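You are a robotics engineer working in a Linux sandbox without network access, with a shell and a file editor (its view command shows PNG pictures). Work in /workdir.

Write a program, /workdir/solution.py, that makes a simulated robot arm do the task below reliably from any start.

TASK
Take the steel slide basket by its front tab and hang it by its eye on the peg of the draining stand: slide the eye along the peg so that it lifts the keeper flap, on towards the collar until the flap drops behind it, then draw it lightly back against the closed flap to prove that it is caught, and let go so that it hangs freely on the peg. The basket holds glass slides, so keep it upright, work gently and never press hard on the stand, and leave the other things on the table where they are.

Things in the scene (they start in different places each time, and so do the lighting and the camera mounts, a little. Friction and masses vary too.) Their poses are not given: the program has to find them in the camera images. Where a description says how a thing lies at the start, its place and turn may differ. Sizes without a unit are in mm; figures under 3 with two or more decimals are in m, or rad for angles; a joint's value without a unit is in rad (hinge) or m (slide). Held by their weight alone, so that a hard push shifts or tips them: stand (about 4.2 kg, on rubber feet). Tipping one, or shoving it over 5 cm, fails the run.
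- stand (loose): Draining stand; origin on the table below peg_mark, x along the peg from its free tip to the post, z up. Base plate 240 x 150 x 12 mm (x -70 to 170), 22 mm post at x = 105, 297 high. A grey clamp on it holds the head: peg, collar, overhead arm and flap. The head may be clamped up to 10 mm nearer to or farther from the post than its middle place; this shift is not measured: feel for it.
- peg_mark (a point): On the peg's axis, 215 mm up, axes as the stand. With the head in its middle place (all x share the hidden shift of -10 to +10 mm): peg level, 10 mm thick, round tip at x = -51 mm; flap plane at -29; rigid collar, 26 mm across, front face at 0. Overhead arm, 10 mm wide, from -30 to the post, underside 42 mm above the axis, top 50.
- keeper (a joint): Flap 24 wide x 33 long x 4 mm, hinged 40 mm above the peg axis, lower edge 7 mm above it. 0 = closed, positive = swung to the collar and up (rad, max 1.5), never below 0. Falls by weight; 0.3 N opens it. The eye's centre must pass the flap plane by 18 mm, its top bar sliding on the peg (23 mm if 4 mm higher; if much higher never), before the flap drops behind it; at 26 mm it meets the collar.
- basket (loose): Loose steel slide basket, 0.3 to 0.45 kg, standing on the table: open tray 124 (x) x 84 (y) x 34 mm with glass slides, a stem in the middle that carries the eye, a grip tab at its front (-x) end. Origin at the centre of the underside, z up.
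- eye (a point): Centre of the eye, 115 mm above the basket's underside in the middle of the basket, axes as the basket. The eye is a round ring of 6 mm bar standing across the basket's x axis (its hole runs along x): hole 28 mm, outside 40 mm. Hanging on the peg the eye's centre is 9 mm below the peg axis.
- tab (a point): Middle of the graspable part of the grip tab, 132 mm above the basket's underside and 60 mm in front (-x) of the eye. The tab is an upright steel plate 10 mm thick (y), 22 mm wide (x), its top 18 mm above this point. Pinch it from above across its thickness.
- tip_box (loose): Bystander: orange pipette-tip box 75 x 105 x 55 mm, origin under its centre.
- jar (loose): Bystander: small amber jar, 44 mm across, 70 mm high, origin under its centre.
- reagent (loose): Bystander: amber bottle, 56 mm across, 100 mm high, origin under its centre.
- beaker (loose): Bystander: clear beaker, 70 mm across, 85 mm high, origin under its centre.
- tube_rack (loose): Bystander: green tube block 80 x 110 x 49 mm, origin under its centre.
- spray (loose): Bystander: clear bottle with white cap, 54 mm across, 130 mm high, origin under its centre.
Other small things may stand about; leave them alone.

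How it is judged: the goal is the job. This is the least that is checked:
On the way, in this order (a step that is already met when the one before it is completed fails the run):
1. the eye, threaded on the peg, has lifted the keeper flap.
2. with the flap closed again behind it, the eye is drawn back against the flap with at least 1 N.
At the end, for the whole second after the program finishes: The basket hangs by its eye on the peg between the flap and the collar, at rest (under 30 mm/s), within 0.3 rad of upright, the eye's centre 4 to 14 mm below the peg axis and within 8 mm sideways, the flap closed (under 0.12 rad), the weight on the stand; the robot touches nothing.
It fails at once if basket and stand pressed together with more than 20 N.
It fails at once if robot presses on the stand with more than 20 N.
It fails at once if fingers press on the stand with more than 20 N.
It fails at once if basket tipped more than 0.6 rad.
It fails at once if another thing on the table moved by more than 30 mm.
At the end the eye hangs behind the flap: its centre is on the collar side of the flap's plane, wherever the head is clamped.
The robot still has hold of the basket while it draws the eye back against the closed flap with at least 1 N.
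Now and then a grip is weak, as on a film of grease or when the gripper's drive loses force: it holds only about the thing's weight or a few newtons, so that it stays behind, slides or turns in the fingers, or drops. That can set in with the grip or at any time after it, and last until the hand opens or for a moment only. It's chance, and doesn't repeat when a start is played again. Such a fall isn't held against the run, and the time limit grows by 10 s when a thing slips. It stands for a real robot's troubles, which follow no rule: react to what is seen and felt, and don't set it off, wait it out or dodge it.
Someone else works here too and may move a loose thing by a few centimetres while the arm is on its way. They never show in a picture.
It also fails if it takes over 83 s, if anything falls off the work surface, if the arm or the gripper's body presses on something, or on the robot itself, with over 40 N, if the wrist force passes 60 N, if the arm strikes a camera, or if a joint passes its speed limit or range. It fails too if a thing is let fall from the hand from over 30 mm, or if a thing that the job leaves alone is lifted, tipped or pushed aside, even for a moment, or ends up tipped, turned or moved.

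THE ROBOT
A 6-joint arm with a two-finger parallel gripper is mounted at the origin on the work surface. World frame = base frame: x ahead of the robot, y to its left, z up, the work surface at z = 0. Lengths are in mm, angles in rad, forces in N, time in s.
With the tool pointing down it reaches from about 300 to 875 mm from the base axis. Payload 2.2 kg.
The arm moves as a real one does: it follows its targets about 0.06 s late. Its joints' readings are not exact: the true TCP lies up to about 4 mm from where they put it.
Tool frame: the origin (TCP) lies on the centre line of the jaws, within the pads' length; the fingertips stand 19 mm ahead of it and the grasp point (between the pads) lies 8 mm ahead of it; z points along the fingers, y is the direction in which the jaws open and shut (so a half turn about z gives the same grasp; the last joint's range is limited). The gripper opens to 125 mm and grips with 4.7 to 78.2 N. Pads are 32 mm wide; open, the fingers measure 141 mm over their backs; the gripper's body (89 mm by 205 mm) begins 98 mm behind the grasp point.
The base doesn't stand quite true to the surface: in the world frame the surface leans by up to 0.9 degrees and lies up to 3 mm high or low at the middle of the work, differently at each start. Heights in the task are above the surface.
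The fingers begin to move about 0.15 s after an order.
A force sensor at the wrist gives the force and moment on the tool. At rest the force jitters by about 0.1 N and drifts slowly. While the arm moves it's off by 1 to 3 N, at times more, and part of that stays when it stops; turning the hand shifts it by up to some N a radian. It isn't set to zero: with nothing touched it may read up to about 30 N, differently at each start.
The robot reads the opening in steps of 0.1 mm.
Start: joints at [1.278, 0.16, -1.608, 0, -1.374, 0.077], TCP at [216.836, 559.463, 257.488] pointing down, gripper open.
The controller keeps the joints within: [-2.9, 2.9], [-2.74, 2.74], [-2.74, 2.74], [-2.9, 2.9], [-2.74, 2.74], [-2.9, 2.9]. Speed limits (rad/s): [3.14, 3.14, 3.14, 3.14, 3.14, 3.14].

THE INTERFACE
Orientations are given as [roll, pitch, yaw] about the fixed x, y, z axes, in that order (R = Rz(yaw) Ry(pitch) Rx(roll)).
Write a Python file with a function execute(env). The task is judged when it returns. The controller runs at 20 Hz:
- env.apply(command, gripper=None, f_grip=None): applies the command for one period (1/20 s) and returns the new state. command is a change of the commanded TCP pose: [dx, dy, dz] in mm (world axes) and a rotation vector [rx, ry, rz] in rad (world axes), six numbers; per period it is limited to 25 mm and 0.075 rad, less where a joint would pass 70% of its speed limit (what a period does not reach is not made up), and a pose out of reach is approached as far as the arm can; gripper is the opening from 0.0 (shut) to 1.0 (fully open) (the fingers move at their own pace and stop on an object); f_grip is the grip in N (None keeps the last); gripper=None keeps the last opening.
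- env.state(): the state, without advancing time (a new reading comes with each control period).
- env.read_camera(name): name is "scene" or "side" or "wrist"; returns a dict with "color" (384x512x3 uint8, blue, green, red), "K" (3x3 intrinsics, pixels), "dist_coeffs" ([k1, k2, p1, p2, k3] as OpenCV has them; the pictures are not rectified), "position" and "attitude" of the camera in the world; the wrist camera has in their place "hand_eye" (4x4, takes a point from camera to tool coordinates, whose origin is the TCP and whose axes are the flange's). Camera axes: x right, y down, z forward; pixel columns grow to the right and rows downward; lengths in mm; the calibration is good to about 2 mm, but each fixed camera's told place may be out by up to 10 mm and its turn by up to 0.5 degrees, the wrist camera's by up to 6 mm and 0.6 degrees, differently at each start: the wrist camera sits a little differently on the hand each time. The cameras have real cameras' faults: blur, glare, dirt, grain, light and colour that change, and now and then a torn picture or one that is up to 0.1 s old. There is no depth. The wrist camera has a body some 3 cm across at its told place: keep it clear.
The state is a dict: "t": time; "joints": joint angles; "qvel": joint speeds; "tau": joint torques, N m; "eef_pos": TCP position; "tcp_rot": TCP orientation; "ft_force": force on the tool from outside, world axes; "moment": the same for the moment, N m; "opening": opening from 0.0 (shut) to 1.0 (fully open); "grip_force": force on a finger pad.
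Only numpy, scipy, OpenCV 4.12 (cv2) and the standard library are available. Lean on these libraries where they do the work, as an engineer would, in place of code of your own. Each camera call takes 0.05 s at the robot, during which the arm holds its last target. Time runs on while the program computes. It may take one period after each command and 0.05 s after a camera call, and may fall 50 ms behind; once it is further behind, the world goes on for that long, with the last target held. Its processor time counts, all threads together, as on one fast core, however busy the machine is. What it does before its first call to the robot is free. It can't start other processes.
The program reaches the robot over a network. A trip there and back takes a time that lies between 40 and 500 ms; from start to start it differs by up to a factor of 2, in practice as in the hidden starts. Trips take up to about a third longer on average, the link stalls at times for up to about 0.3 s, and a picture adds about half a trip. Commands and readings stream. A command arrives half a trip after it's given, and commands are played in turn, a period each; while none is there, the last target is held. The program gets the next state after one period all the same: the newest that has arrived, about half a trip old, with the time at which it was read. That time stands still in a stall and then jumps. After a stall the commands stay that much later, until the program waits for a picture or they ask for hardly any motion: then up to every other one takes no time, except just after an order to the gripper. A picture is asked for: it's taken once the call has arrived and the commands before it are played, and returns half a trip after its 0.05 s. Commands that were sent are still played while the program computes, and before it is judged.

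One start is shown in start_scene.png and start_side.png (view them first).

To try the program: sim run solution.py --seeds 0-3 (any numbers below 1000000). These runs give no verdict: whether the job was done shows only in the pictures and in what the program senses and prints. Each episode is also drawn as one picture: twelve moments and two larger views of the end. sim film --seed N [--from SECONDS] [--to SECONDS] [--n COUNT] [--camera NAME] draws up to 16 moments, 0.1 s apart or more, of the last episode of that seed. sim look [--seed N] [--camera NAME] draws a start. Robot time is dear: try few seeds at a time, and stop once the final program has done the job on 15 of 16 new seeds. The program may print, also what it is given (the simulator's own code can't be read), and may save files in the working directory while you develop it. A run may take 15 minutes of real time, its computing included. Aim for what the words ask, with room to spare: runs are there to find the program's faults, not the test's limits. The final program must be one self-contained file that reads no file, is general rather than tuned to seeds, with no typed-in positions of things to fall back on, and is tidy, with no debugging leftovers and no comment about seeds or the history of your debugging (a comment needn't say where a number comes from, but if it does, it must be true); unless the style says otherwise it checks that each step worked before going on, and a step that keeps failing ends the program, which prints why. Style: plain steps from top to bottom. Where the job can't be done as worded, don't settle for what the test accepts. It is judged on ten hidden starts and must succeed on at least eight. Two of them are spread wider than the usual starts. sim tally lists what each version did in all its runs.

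View /workdir/start_scene.png

View /workdir/start_side.png

```bash
cd /workdir; ls -la; sim --help; sim run --help; sim look --help; sim film --help; nproc; python3 -V; python3 -c "import matplotlib; print(matplotlib.__version__)"
```

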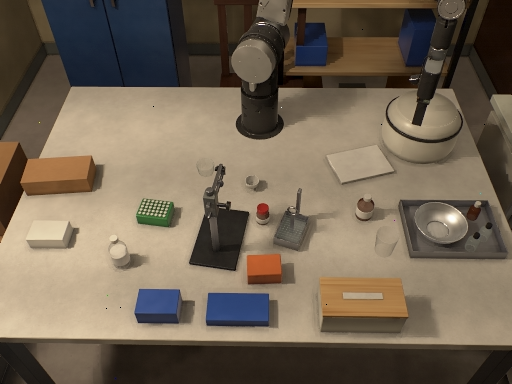

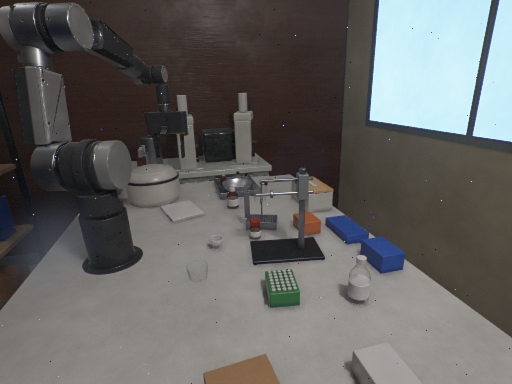

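```text
total 460
drwxr-xr-x  3 agent agent   4096 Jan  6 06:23 .
drwxr-xr-x 23 root  root    4096 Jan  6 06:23 ..
drwxr-xr-x  2 agent agent   4096 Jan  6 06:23 pics
-rw-r--r--  1 agent agent 221346 Jan  1  1970 start_scene.png
-rw-r--r--  1 agent agent 230883 Jan  1  1970 start_side.png
usage: sim [-h] {run,look,film,tally} ...

positional arguments:
  {run,look,film,tally}

options:
  -h, --help            show this help message and exit
usage: sim run [-h] [--seeds SEEDS] [--film] program

positional arguments:
  program

options:
  -h, --help     show this help message and exit
  --seeds SEEDS
  --film
usage: sim look [-h] [--seed SEED] [--camera CAMERA]

options:
  -h, --help       show this help message and exit
  --seed SEED
  --camera CAMERA
usage: sim film [-h] [--seed SEED] [--from START] [--to STOP] [--n N]
                [--camera CAMERA]

options:
  -h, --help       show this help message and exit
  --seed SEED
  --from START
  --to STOP
  --n N
  --camera CAMERA
4
Python 3.13.15
Traceback (most recent call last):
  File "<string>", line 1, in <module>
    import matplotlib; print(matplotlib.__version__)
    ^^^^^^^^^^^^^^^^^
ModuleNotFoundError: No module named 'matplotlib'
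```

```bash
cd /workdir; for s in 0 1 2 3 4 5; do sim look --seed $s; done; sim look --seed 0 --camera wrist; ls -la pics; sim tally; python3 -c "import cv2,scipy,numpy;print(cv2.__version__,scipy.__version__,numpy.__version__)"
```

```text
picture: /workdir/pics/look_1.png
picture: /workdir/pics/look_2.png
picture: /workdir/pics/look_3.png
picture: /workdir/pics/look_4.png
picture: /workdir/pics/look_5.png
picture: /workdir/pics/look_6.png
picture: /workdir/pics/look_7.png
total 1760
drwxr-xr-x 2 agent agent   4096 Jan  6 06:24 .
drwxr-xr-x 3 agent agent   4096 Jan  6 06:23 ..
-rw-r--r-- 1 agent agent 370915 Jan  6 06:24 look_1.png
-rw-r--r-- 1 agent agent 210726 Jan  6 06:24 look_2.png
-rw-r--r-- 1 agent agent 202351 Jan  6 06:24 look_3.png
-rw-r--r-- 1 agent agent 203361 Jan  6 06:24 look_4.png
-rw-r--r-- 1 agent agent 207953 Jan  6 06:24 look_5.png
-rw-r--r-- 1 agent agent 376528 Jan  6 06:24 look_6.png
-rw-r--r-- 1 agent agent 212295 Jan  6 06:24 look_7.png
no runs yet
4.12.0 1.16.1 2.3.5
```

```bash
cd /workdir; python3 -c "
import cv2,numpy as np
I=[cv2.imread(f'pics/look_{i}.png') for i in range(1,8)]
print([i.shape for i in I])
cv2.imwrite('m.png',np.vstack([np.hstack(I[0:3]),np.hstack(I[3:6])]))"
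```

View /workdir/m.png

View /workdir/pics/look_7.png

```text
[(384, 512, 3), (384, 512, 3), (384, 512, 3), (384, 512, 3), (384, 512, 3), (384, 512, 3), (384, 512, 3)]
```

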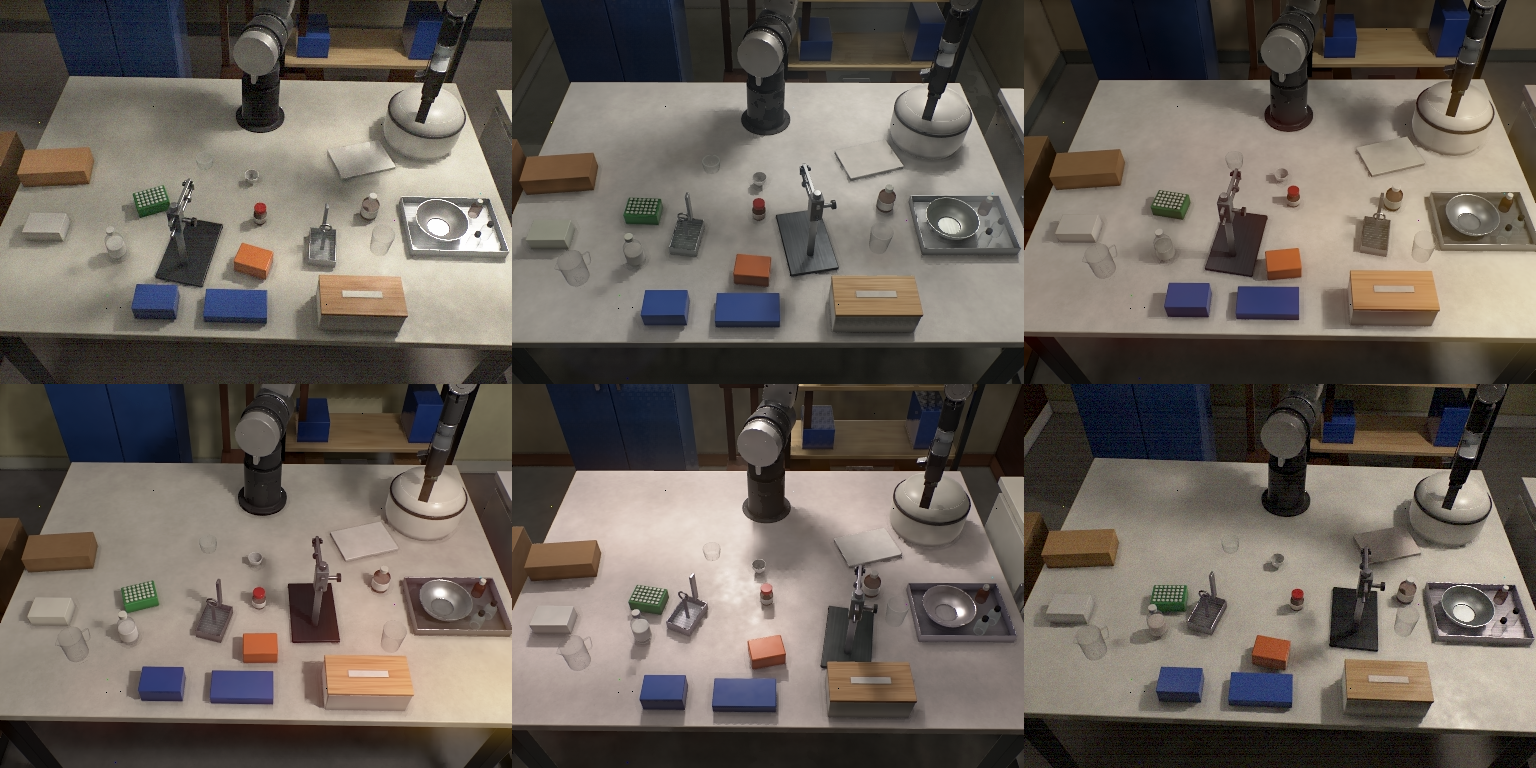

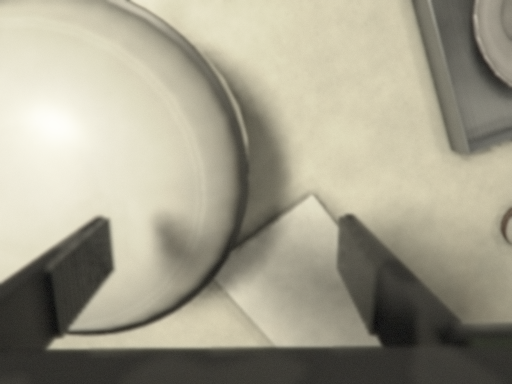

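```bash
mkdir -p /workdir/dev /workdir/data; cd /workdir; cat > dev/survey.py <<'E'
import numpy as np, cv2, pickle, time
from scipy.spatial.transform import Rotation as Rot
def execute(env):
    np.set_printoptions(precision=3,suppress=True)
    s=env.state(); print(s)
    D=[]
    def shot(n):
        c=env.read_camera(n); D.append((n,c,env.state())); return c
    for n in ('scene','side','wrist'):
        c=shot(n); print(n,{k:v for k,v in c.items() if k!='color'}, env.state()['t'])
    P=np.array(s['eef_pos'],float); R=Rot.from_euler('xyz',s['tcp_rot'])
    def move(p,r,T):
        nonlocal P,R
        n=int(T*20); dp=np.array(p)-P; dr=(r*R.inv()).as_rotvec()
        u=np.linspace(0,1,n+1); u=np.diff(u*u*(3-2*u))
        for a in u: env.apply(np.r_[dp*a,dr*a])
        P=np.array(p,float);R=r
        for i in range(12): st=env.apply(np.zeros(6))
        print(st['t'],np.array(st['eef_pos'])-P,np.array(st['joints']),np.array(st['ft_force']))
    R0=R
    y0=s['tcp_rot'][2]
    down=lambda y:Rot.from_euler('xyz',[np.pi,0,y])
    yy=0 if abs(y0)<np.pi/2 else np.pi
    move([250,520,400],R,1)
    for p in ([450,200,400],[520,200,330],[520,-200,330],[450,-200,400]):
        move(p,down(yy),2.5); shot('wrist')
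    shot('scene');shot('side')
    pickle.dump(D,open('data/survey.pkl','wb'))
E
sim run dev/survey.py --seeds 0
```

```text
seed 0: ran (16.87 s)
  peaks (forces smoothed over 0.04 s; joint_speed as a share of its limit): {'wrist_N': 5.19, 'joint_speed': 0.15}
  printed:
    {'t': 0.0, 'joints': array([ 1.278,  0.16 , -1.618,  0.002, -1.374,  0.077]), 'qvel': array([ 0.001, -0.   , -0.003, -0.001, -0.002, -0.   ]), 'tau': array([ -0.033, -44.425,  30.133,  -1.82 ,  -0.092,   0.002]), 'eef_pos': array([214.536, 554.996, 251.864]), 'tcp_rot': array([-3.14 ,  0.01 ,  1.201]), 'ft_force': array([  5.075,   9.895, -16.583]), 'moment': array([ 0.241, -0.305, -0.107]), 'grip_force': 0.0, 'opening': 1.0001599488163784}
    scene {'K': array([[493.333,   0.   , 255.5  ],
           [  0.   , 493.333, 191.5  ],
           [  0.   ,   0.   ,   1.   ]]), 'dist_coeffs': array([0., 0., 0., 0., 0.]), 'position': array([1545.754,    6.526, 1318.98 ]), 'attitude': array([-2.42 , -0.017,  1.595])} 0.1417
    side {'K': array([[312.56 ,   0.   , 259.212],
           [  0.   , 312.12 , 193.892],
           [  0.   ,   0.   ,   1.   ]]), 'dist_coeffs': array([-0.055,  0.062, -0.001,  0.001, -0.021]), 'position': array([  262.522, -1069.643,   507.497]), 'attitude': array([-1.876, -0.003, -0.266])} 0.2667
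    wrist {'K': array([[390.037,   0.   , 254.455],
           [  0.   , 390.037, 188.385],
           [  0.   ,   0.   ,   1.   ]]), 'dist_coeffs': array([0., 0., 0., 0., 0.]), 'hand_eye': array([[   0.   ,   -0.971,   -0.24 ,   76.29 ],
           [   1.   ,    0.   ,    0.001,   17.564],
           [  -0.   ,   -0.24 ,    0.971, -186.033],
           [   0.   ,    0.   ,    0.   ,    1.   ]])} 0.475
    2.075 [2.464 4.378 5.685] [ 1.201  0.092 -1.409  0.    -1.641  0.   ] [  5.432   9.948 -16.829]
    5.175 [2.214 4.421 5.604] [ 0.522 -0.129 -1.628 -0.006 -1.635  0.521] [  5.471   9.263 -16.559]
    8.4667 [2.35  4.455 5.685] [ 0.459  0.03  -1.602 -0.006 -1.5    0.459] [  5.547   9.369 -16.28 ]
    11.7333 [2.346 4.646 5.457] [-0.277  0.021 -1.611  0.002 -1.499 -0.277] [  5.966   9.379 -16.597]
    15.0167 [2.231 4.366 5.576] [-0.316 -0.139 -1.636  0.001 -1.635 -0.316] [  5.47    9.241 -16.617]
seed 0 drawn, picture: /workdir/pics/film_1_0.png
1 run
```

```bash
cd /workdir; python3 -c "
import cv2,numpy as np,pickle
D=pickle.load(open('data/survey.pkl','rb'))
I=[d[1]['color'] for d in D[3:7]]
cv2.imwrite('m.png',cv2.resize(np.vstack([np.hstack(I[0:2]),np.hstack(I[2:4])]),None,fx=1.6,fy=1.6,interpolation=cv2.INTER_CUBIC))
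a=cv2.resize(D[0][1]['color'][150:310,130:370],None,fx=5,fy=5,interpolation=cv2.INTER_CUBIC)
b=cv2.resize(D[1][1]['color'][150:310,180:420],None,fx=5,fy=5,interpolation=cv2.INTER_CUBIC)
cv2.imwrite('m2.png',np.vstack([a,b]))"
```

View /workdir/m.png

View /workdir/m2.png

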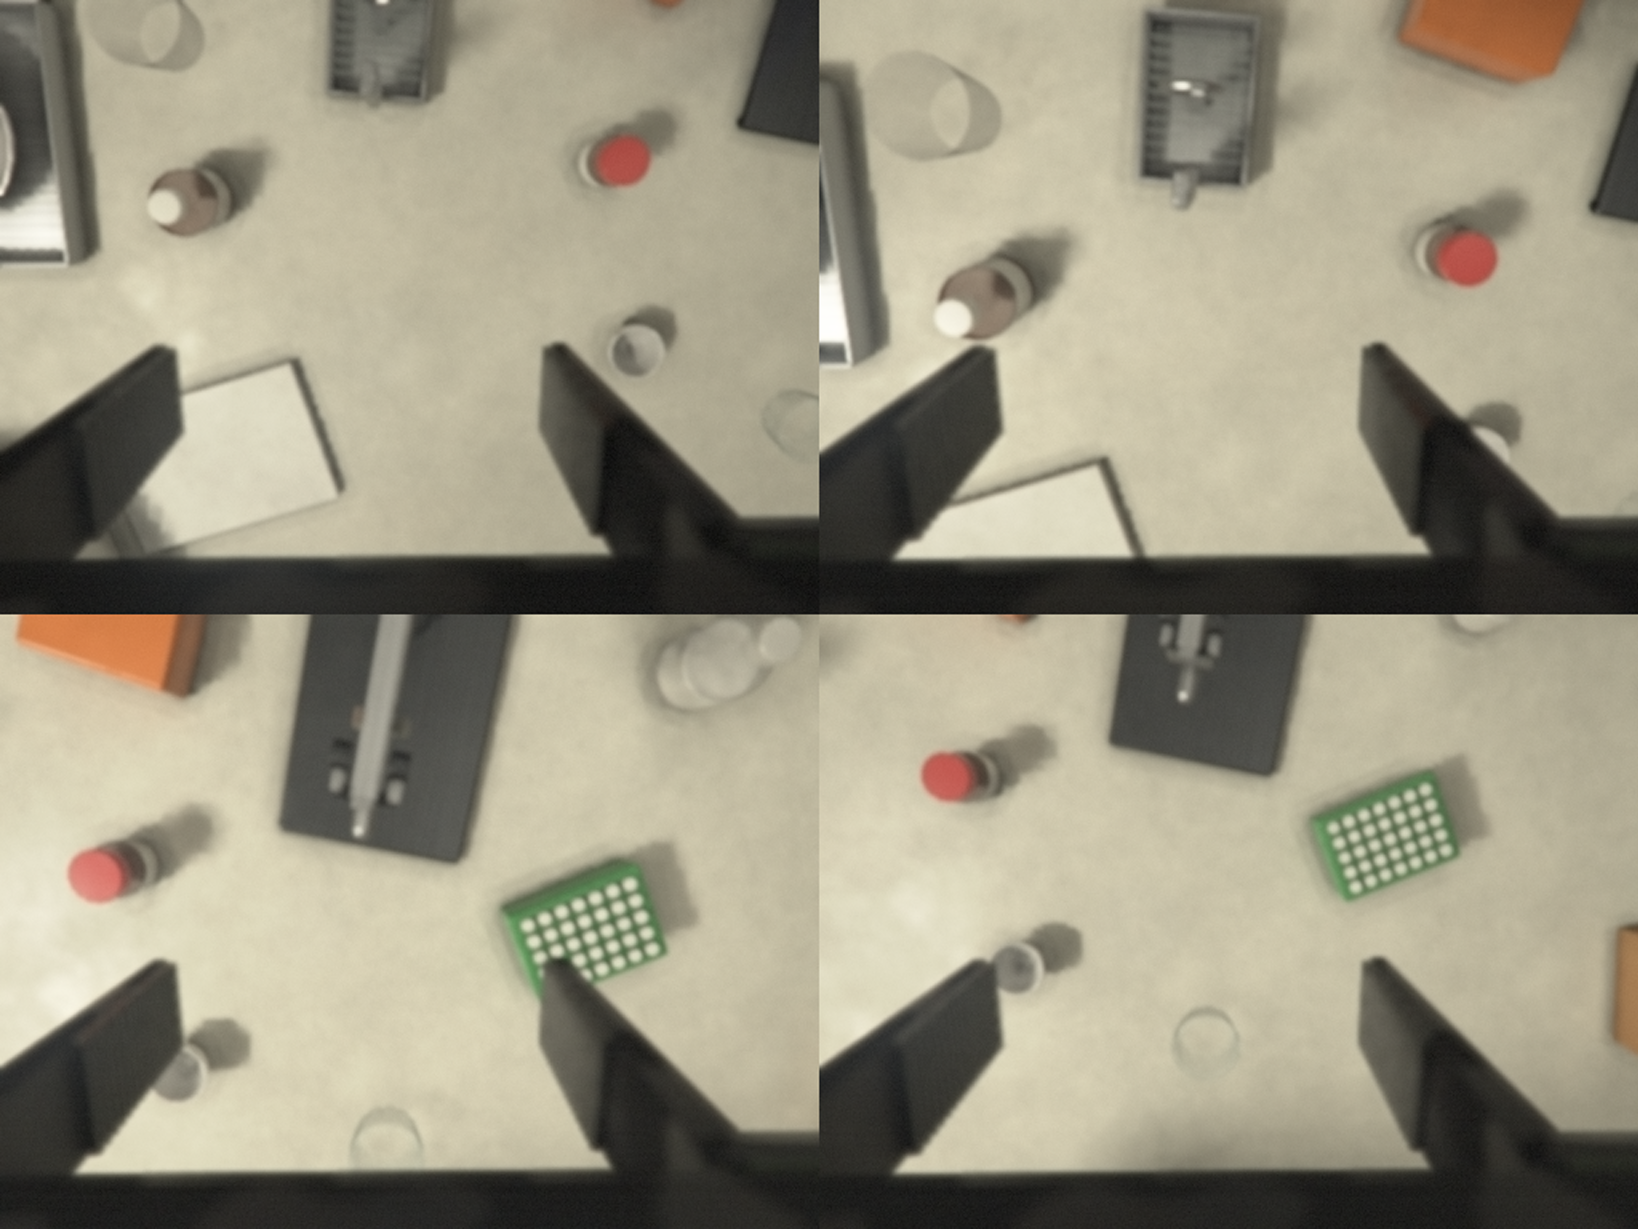

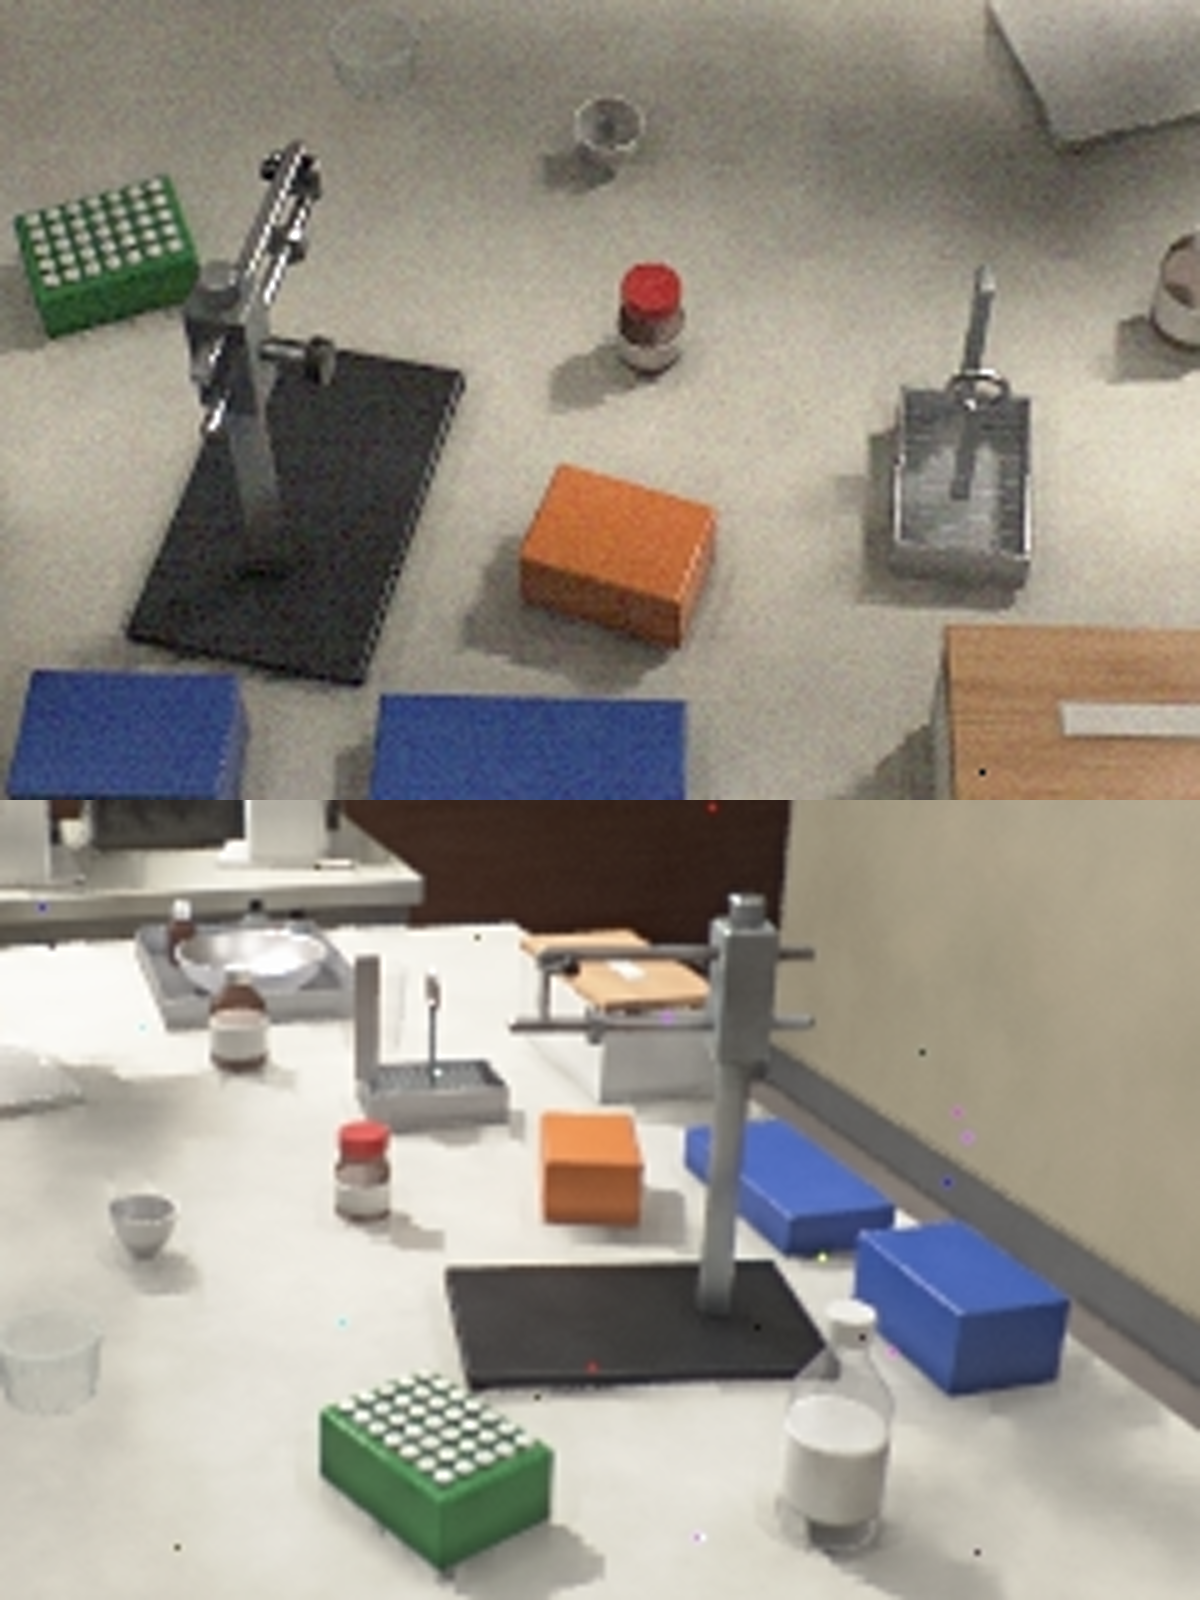

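```bash
cd /workdir; cat > dev/a.py <<'E'
import cv2,numpy as np,pickle
from scipy.spatial.transform import Rotation as Rot
D=pickle.load(open('data/survey.pkl','rb'))
c=D[4][1];K=c['K'];H=np.linalg.inv(c['hand_eye'])
print(c['hand_eye'])
im=np.median([d[1]['color'] for d in D[3:7]],axis=0)
im=(255*(im/255)**0.55).astype(np.uint8)
S=3
im=cv2.resize(im,None,fx=S,fy=S,interpolation=cv2.INTER_CUBIC)
def pr(p):
    q=K@(H[:3,:3]@p+H[:3,3]);return tuple(int(v) for v in (q[:2]/q[2]+.5)*S)
for s in(-1,1):
    P=[(16,62.5*s,-30),(16,62.5*s,19),(-16,62.5*s,19),(-16,62.5*s,-30)]
    for a,b in zip(P,P[1:]):cv2.line(im,pr(np.array(a)),pr(np.array(b)),(0,0,255),1)
    P=[(16,62.5*s,19),(16,70.5*s,19),(16,70.5*s,-30)]
    for a,b in zip(P,P[1:]):cv2.line(im,pr(np.array(a)),pr(np.array(b)),(0,255,0),1)
cv2.imwrite('m.png',im[500:])
for d in D[3:7]: print(d[2]['eef_pos'],d[2]['tcp_rot'],d[2]['t'])
E
python3 dev/a.py; for s in $(seq 6 29); do sim look --seed $s >/dev/null; done; ls pics
```

View /workdir/m.png

```text
[[ 4.98272289e-04 -9.70825681e-01 -2.39785841e-01  7.62898895e+01]
 [ 9.99999777e-01  3.77337446e-04  5.50254736e-04  1.75640619e+01]
 [-4.43721251e-04 -2.39786062e-01  9.70825653e-01 -1.86033423e+02]
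 [ 0.00000000e+00  0.00000000e+00  0.00000000e+00  1.00000000e+00]]
[452.217017   204.41689724 405.60392334] [ 3.14001901e+00 -1.01249807e-02  2.90352810e-04] 5.3583
[522.31908525 204.50783108 335.67107495] [ 3.14012024e+00 -1.03136403e-02  4.23842696e-04] 8.6417
[ 522.34307128 -195.38571453  335.46677641] [ 3.14041819e+00 -1.03175448e-02  5.50292378e-04] 11.925
[ 452.24454111 -195.61402265  405.57886831] [ 3.13982134e+00 -1.01558398e-02  4.11868224e-04] 15.1917
film_1_0.png
look_1.png
look_10.png
look_11.png
look_12.png
look_13.png
look_14.png
look_15.png
look_16.png
look_17.png
look_18.png
look_19.png
look_2.png
look_20.png
look_21.png
look_22.png
look_23.png
look_24.png
look_25.png
look_26.png
look_27.png
look_28.png
look_29.png
look_3.png
look_30.png
look_31.png
look_4.png
look_5.png
look_6.png
look_7.png
look_8.png
look_9.png
```

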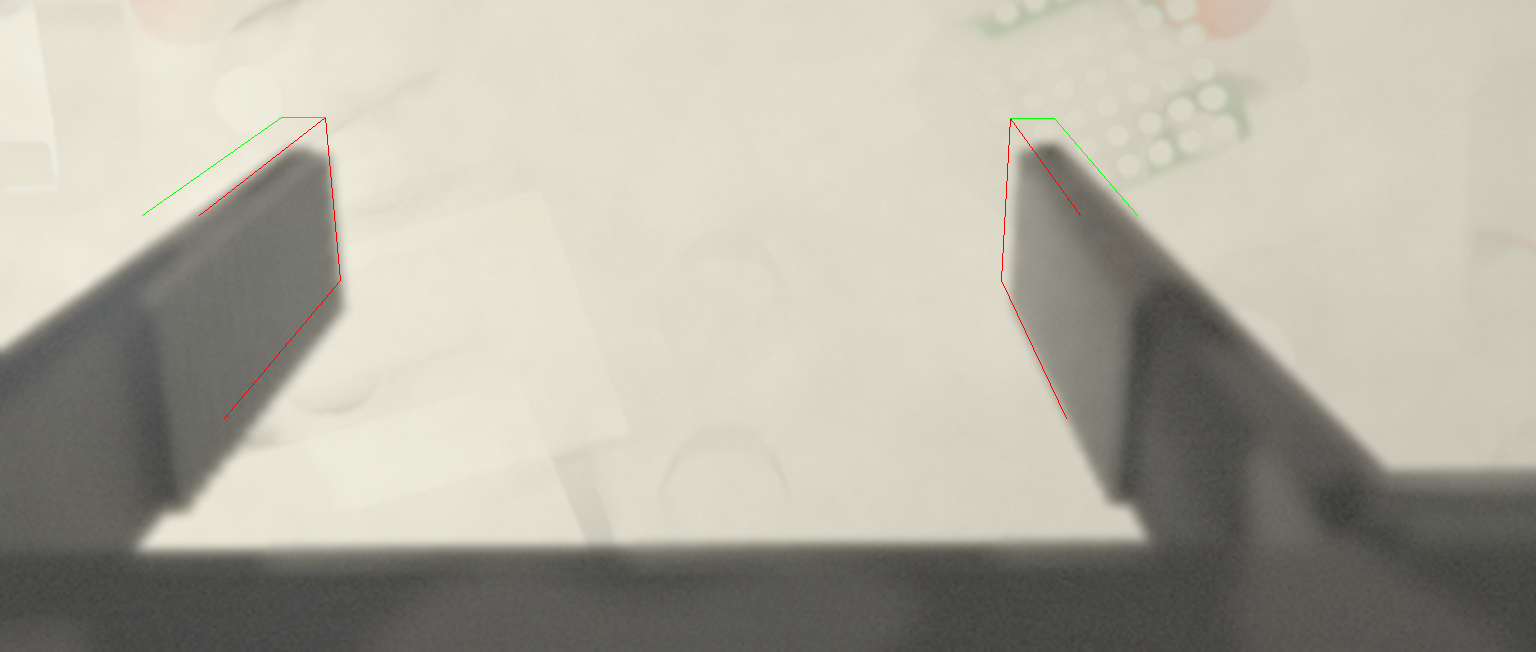

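```bash
cd /workdir; python3 -c "
import cv2,numpy as np
I=[cv2.imread(f'pics/look_{i}.png')[130:320,80:440] for i in range(8,32)]
cv2.imwrite('m.png',cv2.resize(np.vstack([np.hstack(I[k:k+4]) for k in range(0,24,4)]),None,fx=1.3,fy=1.3))"
```

View /workdir/m.png

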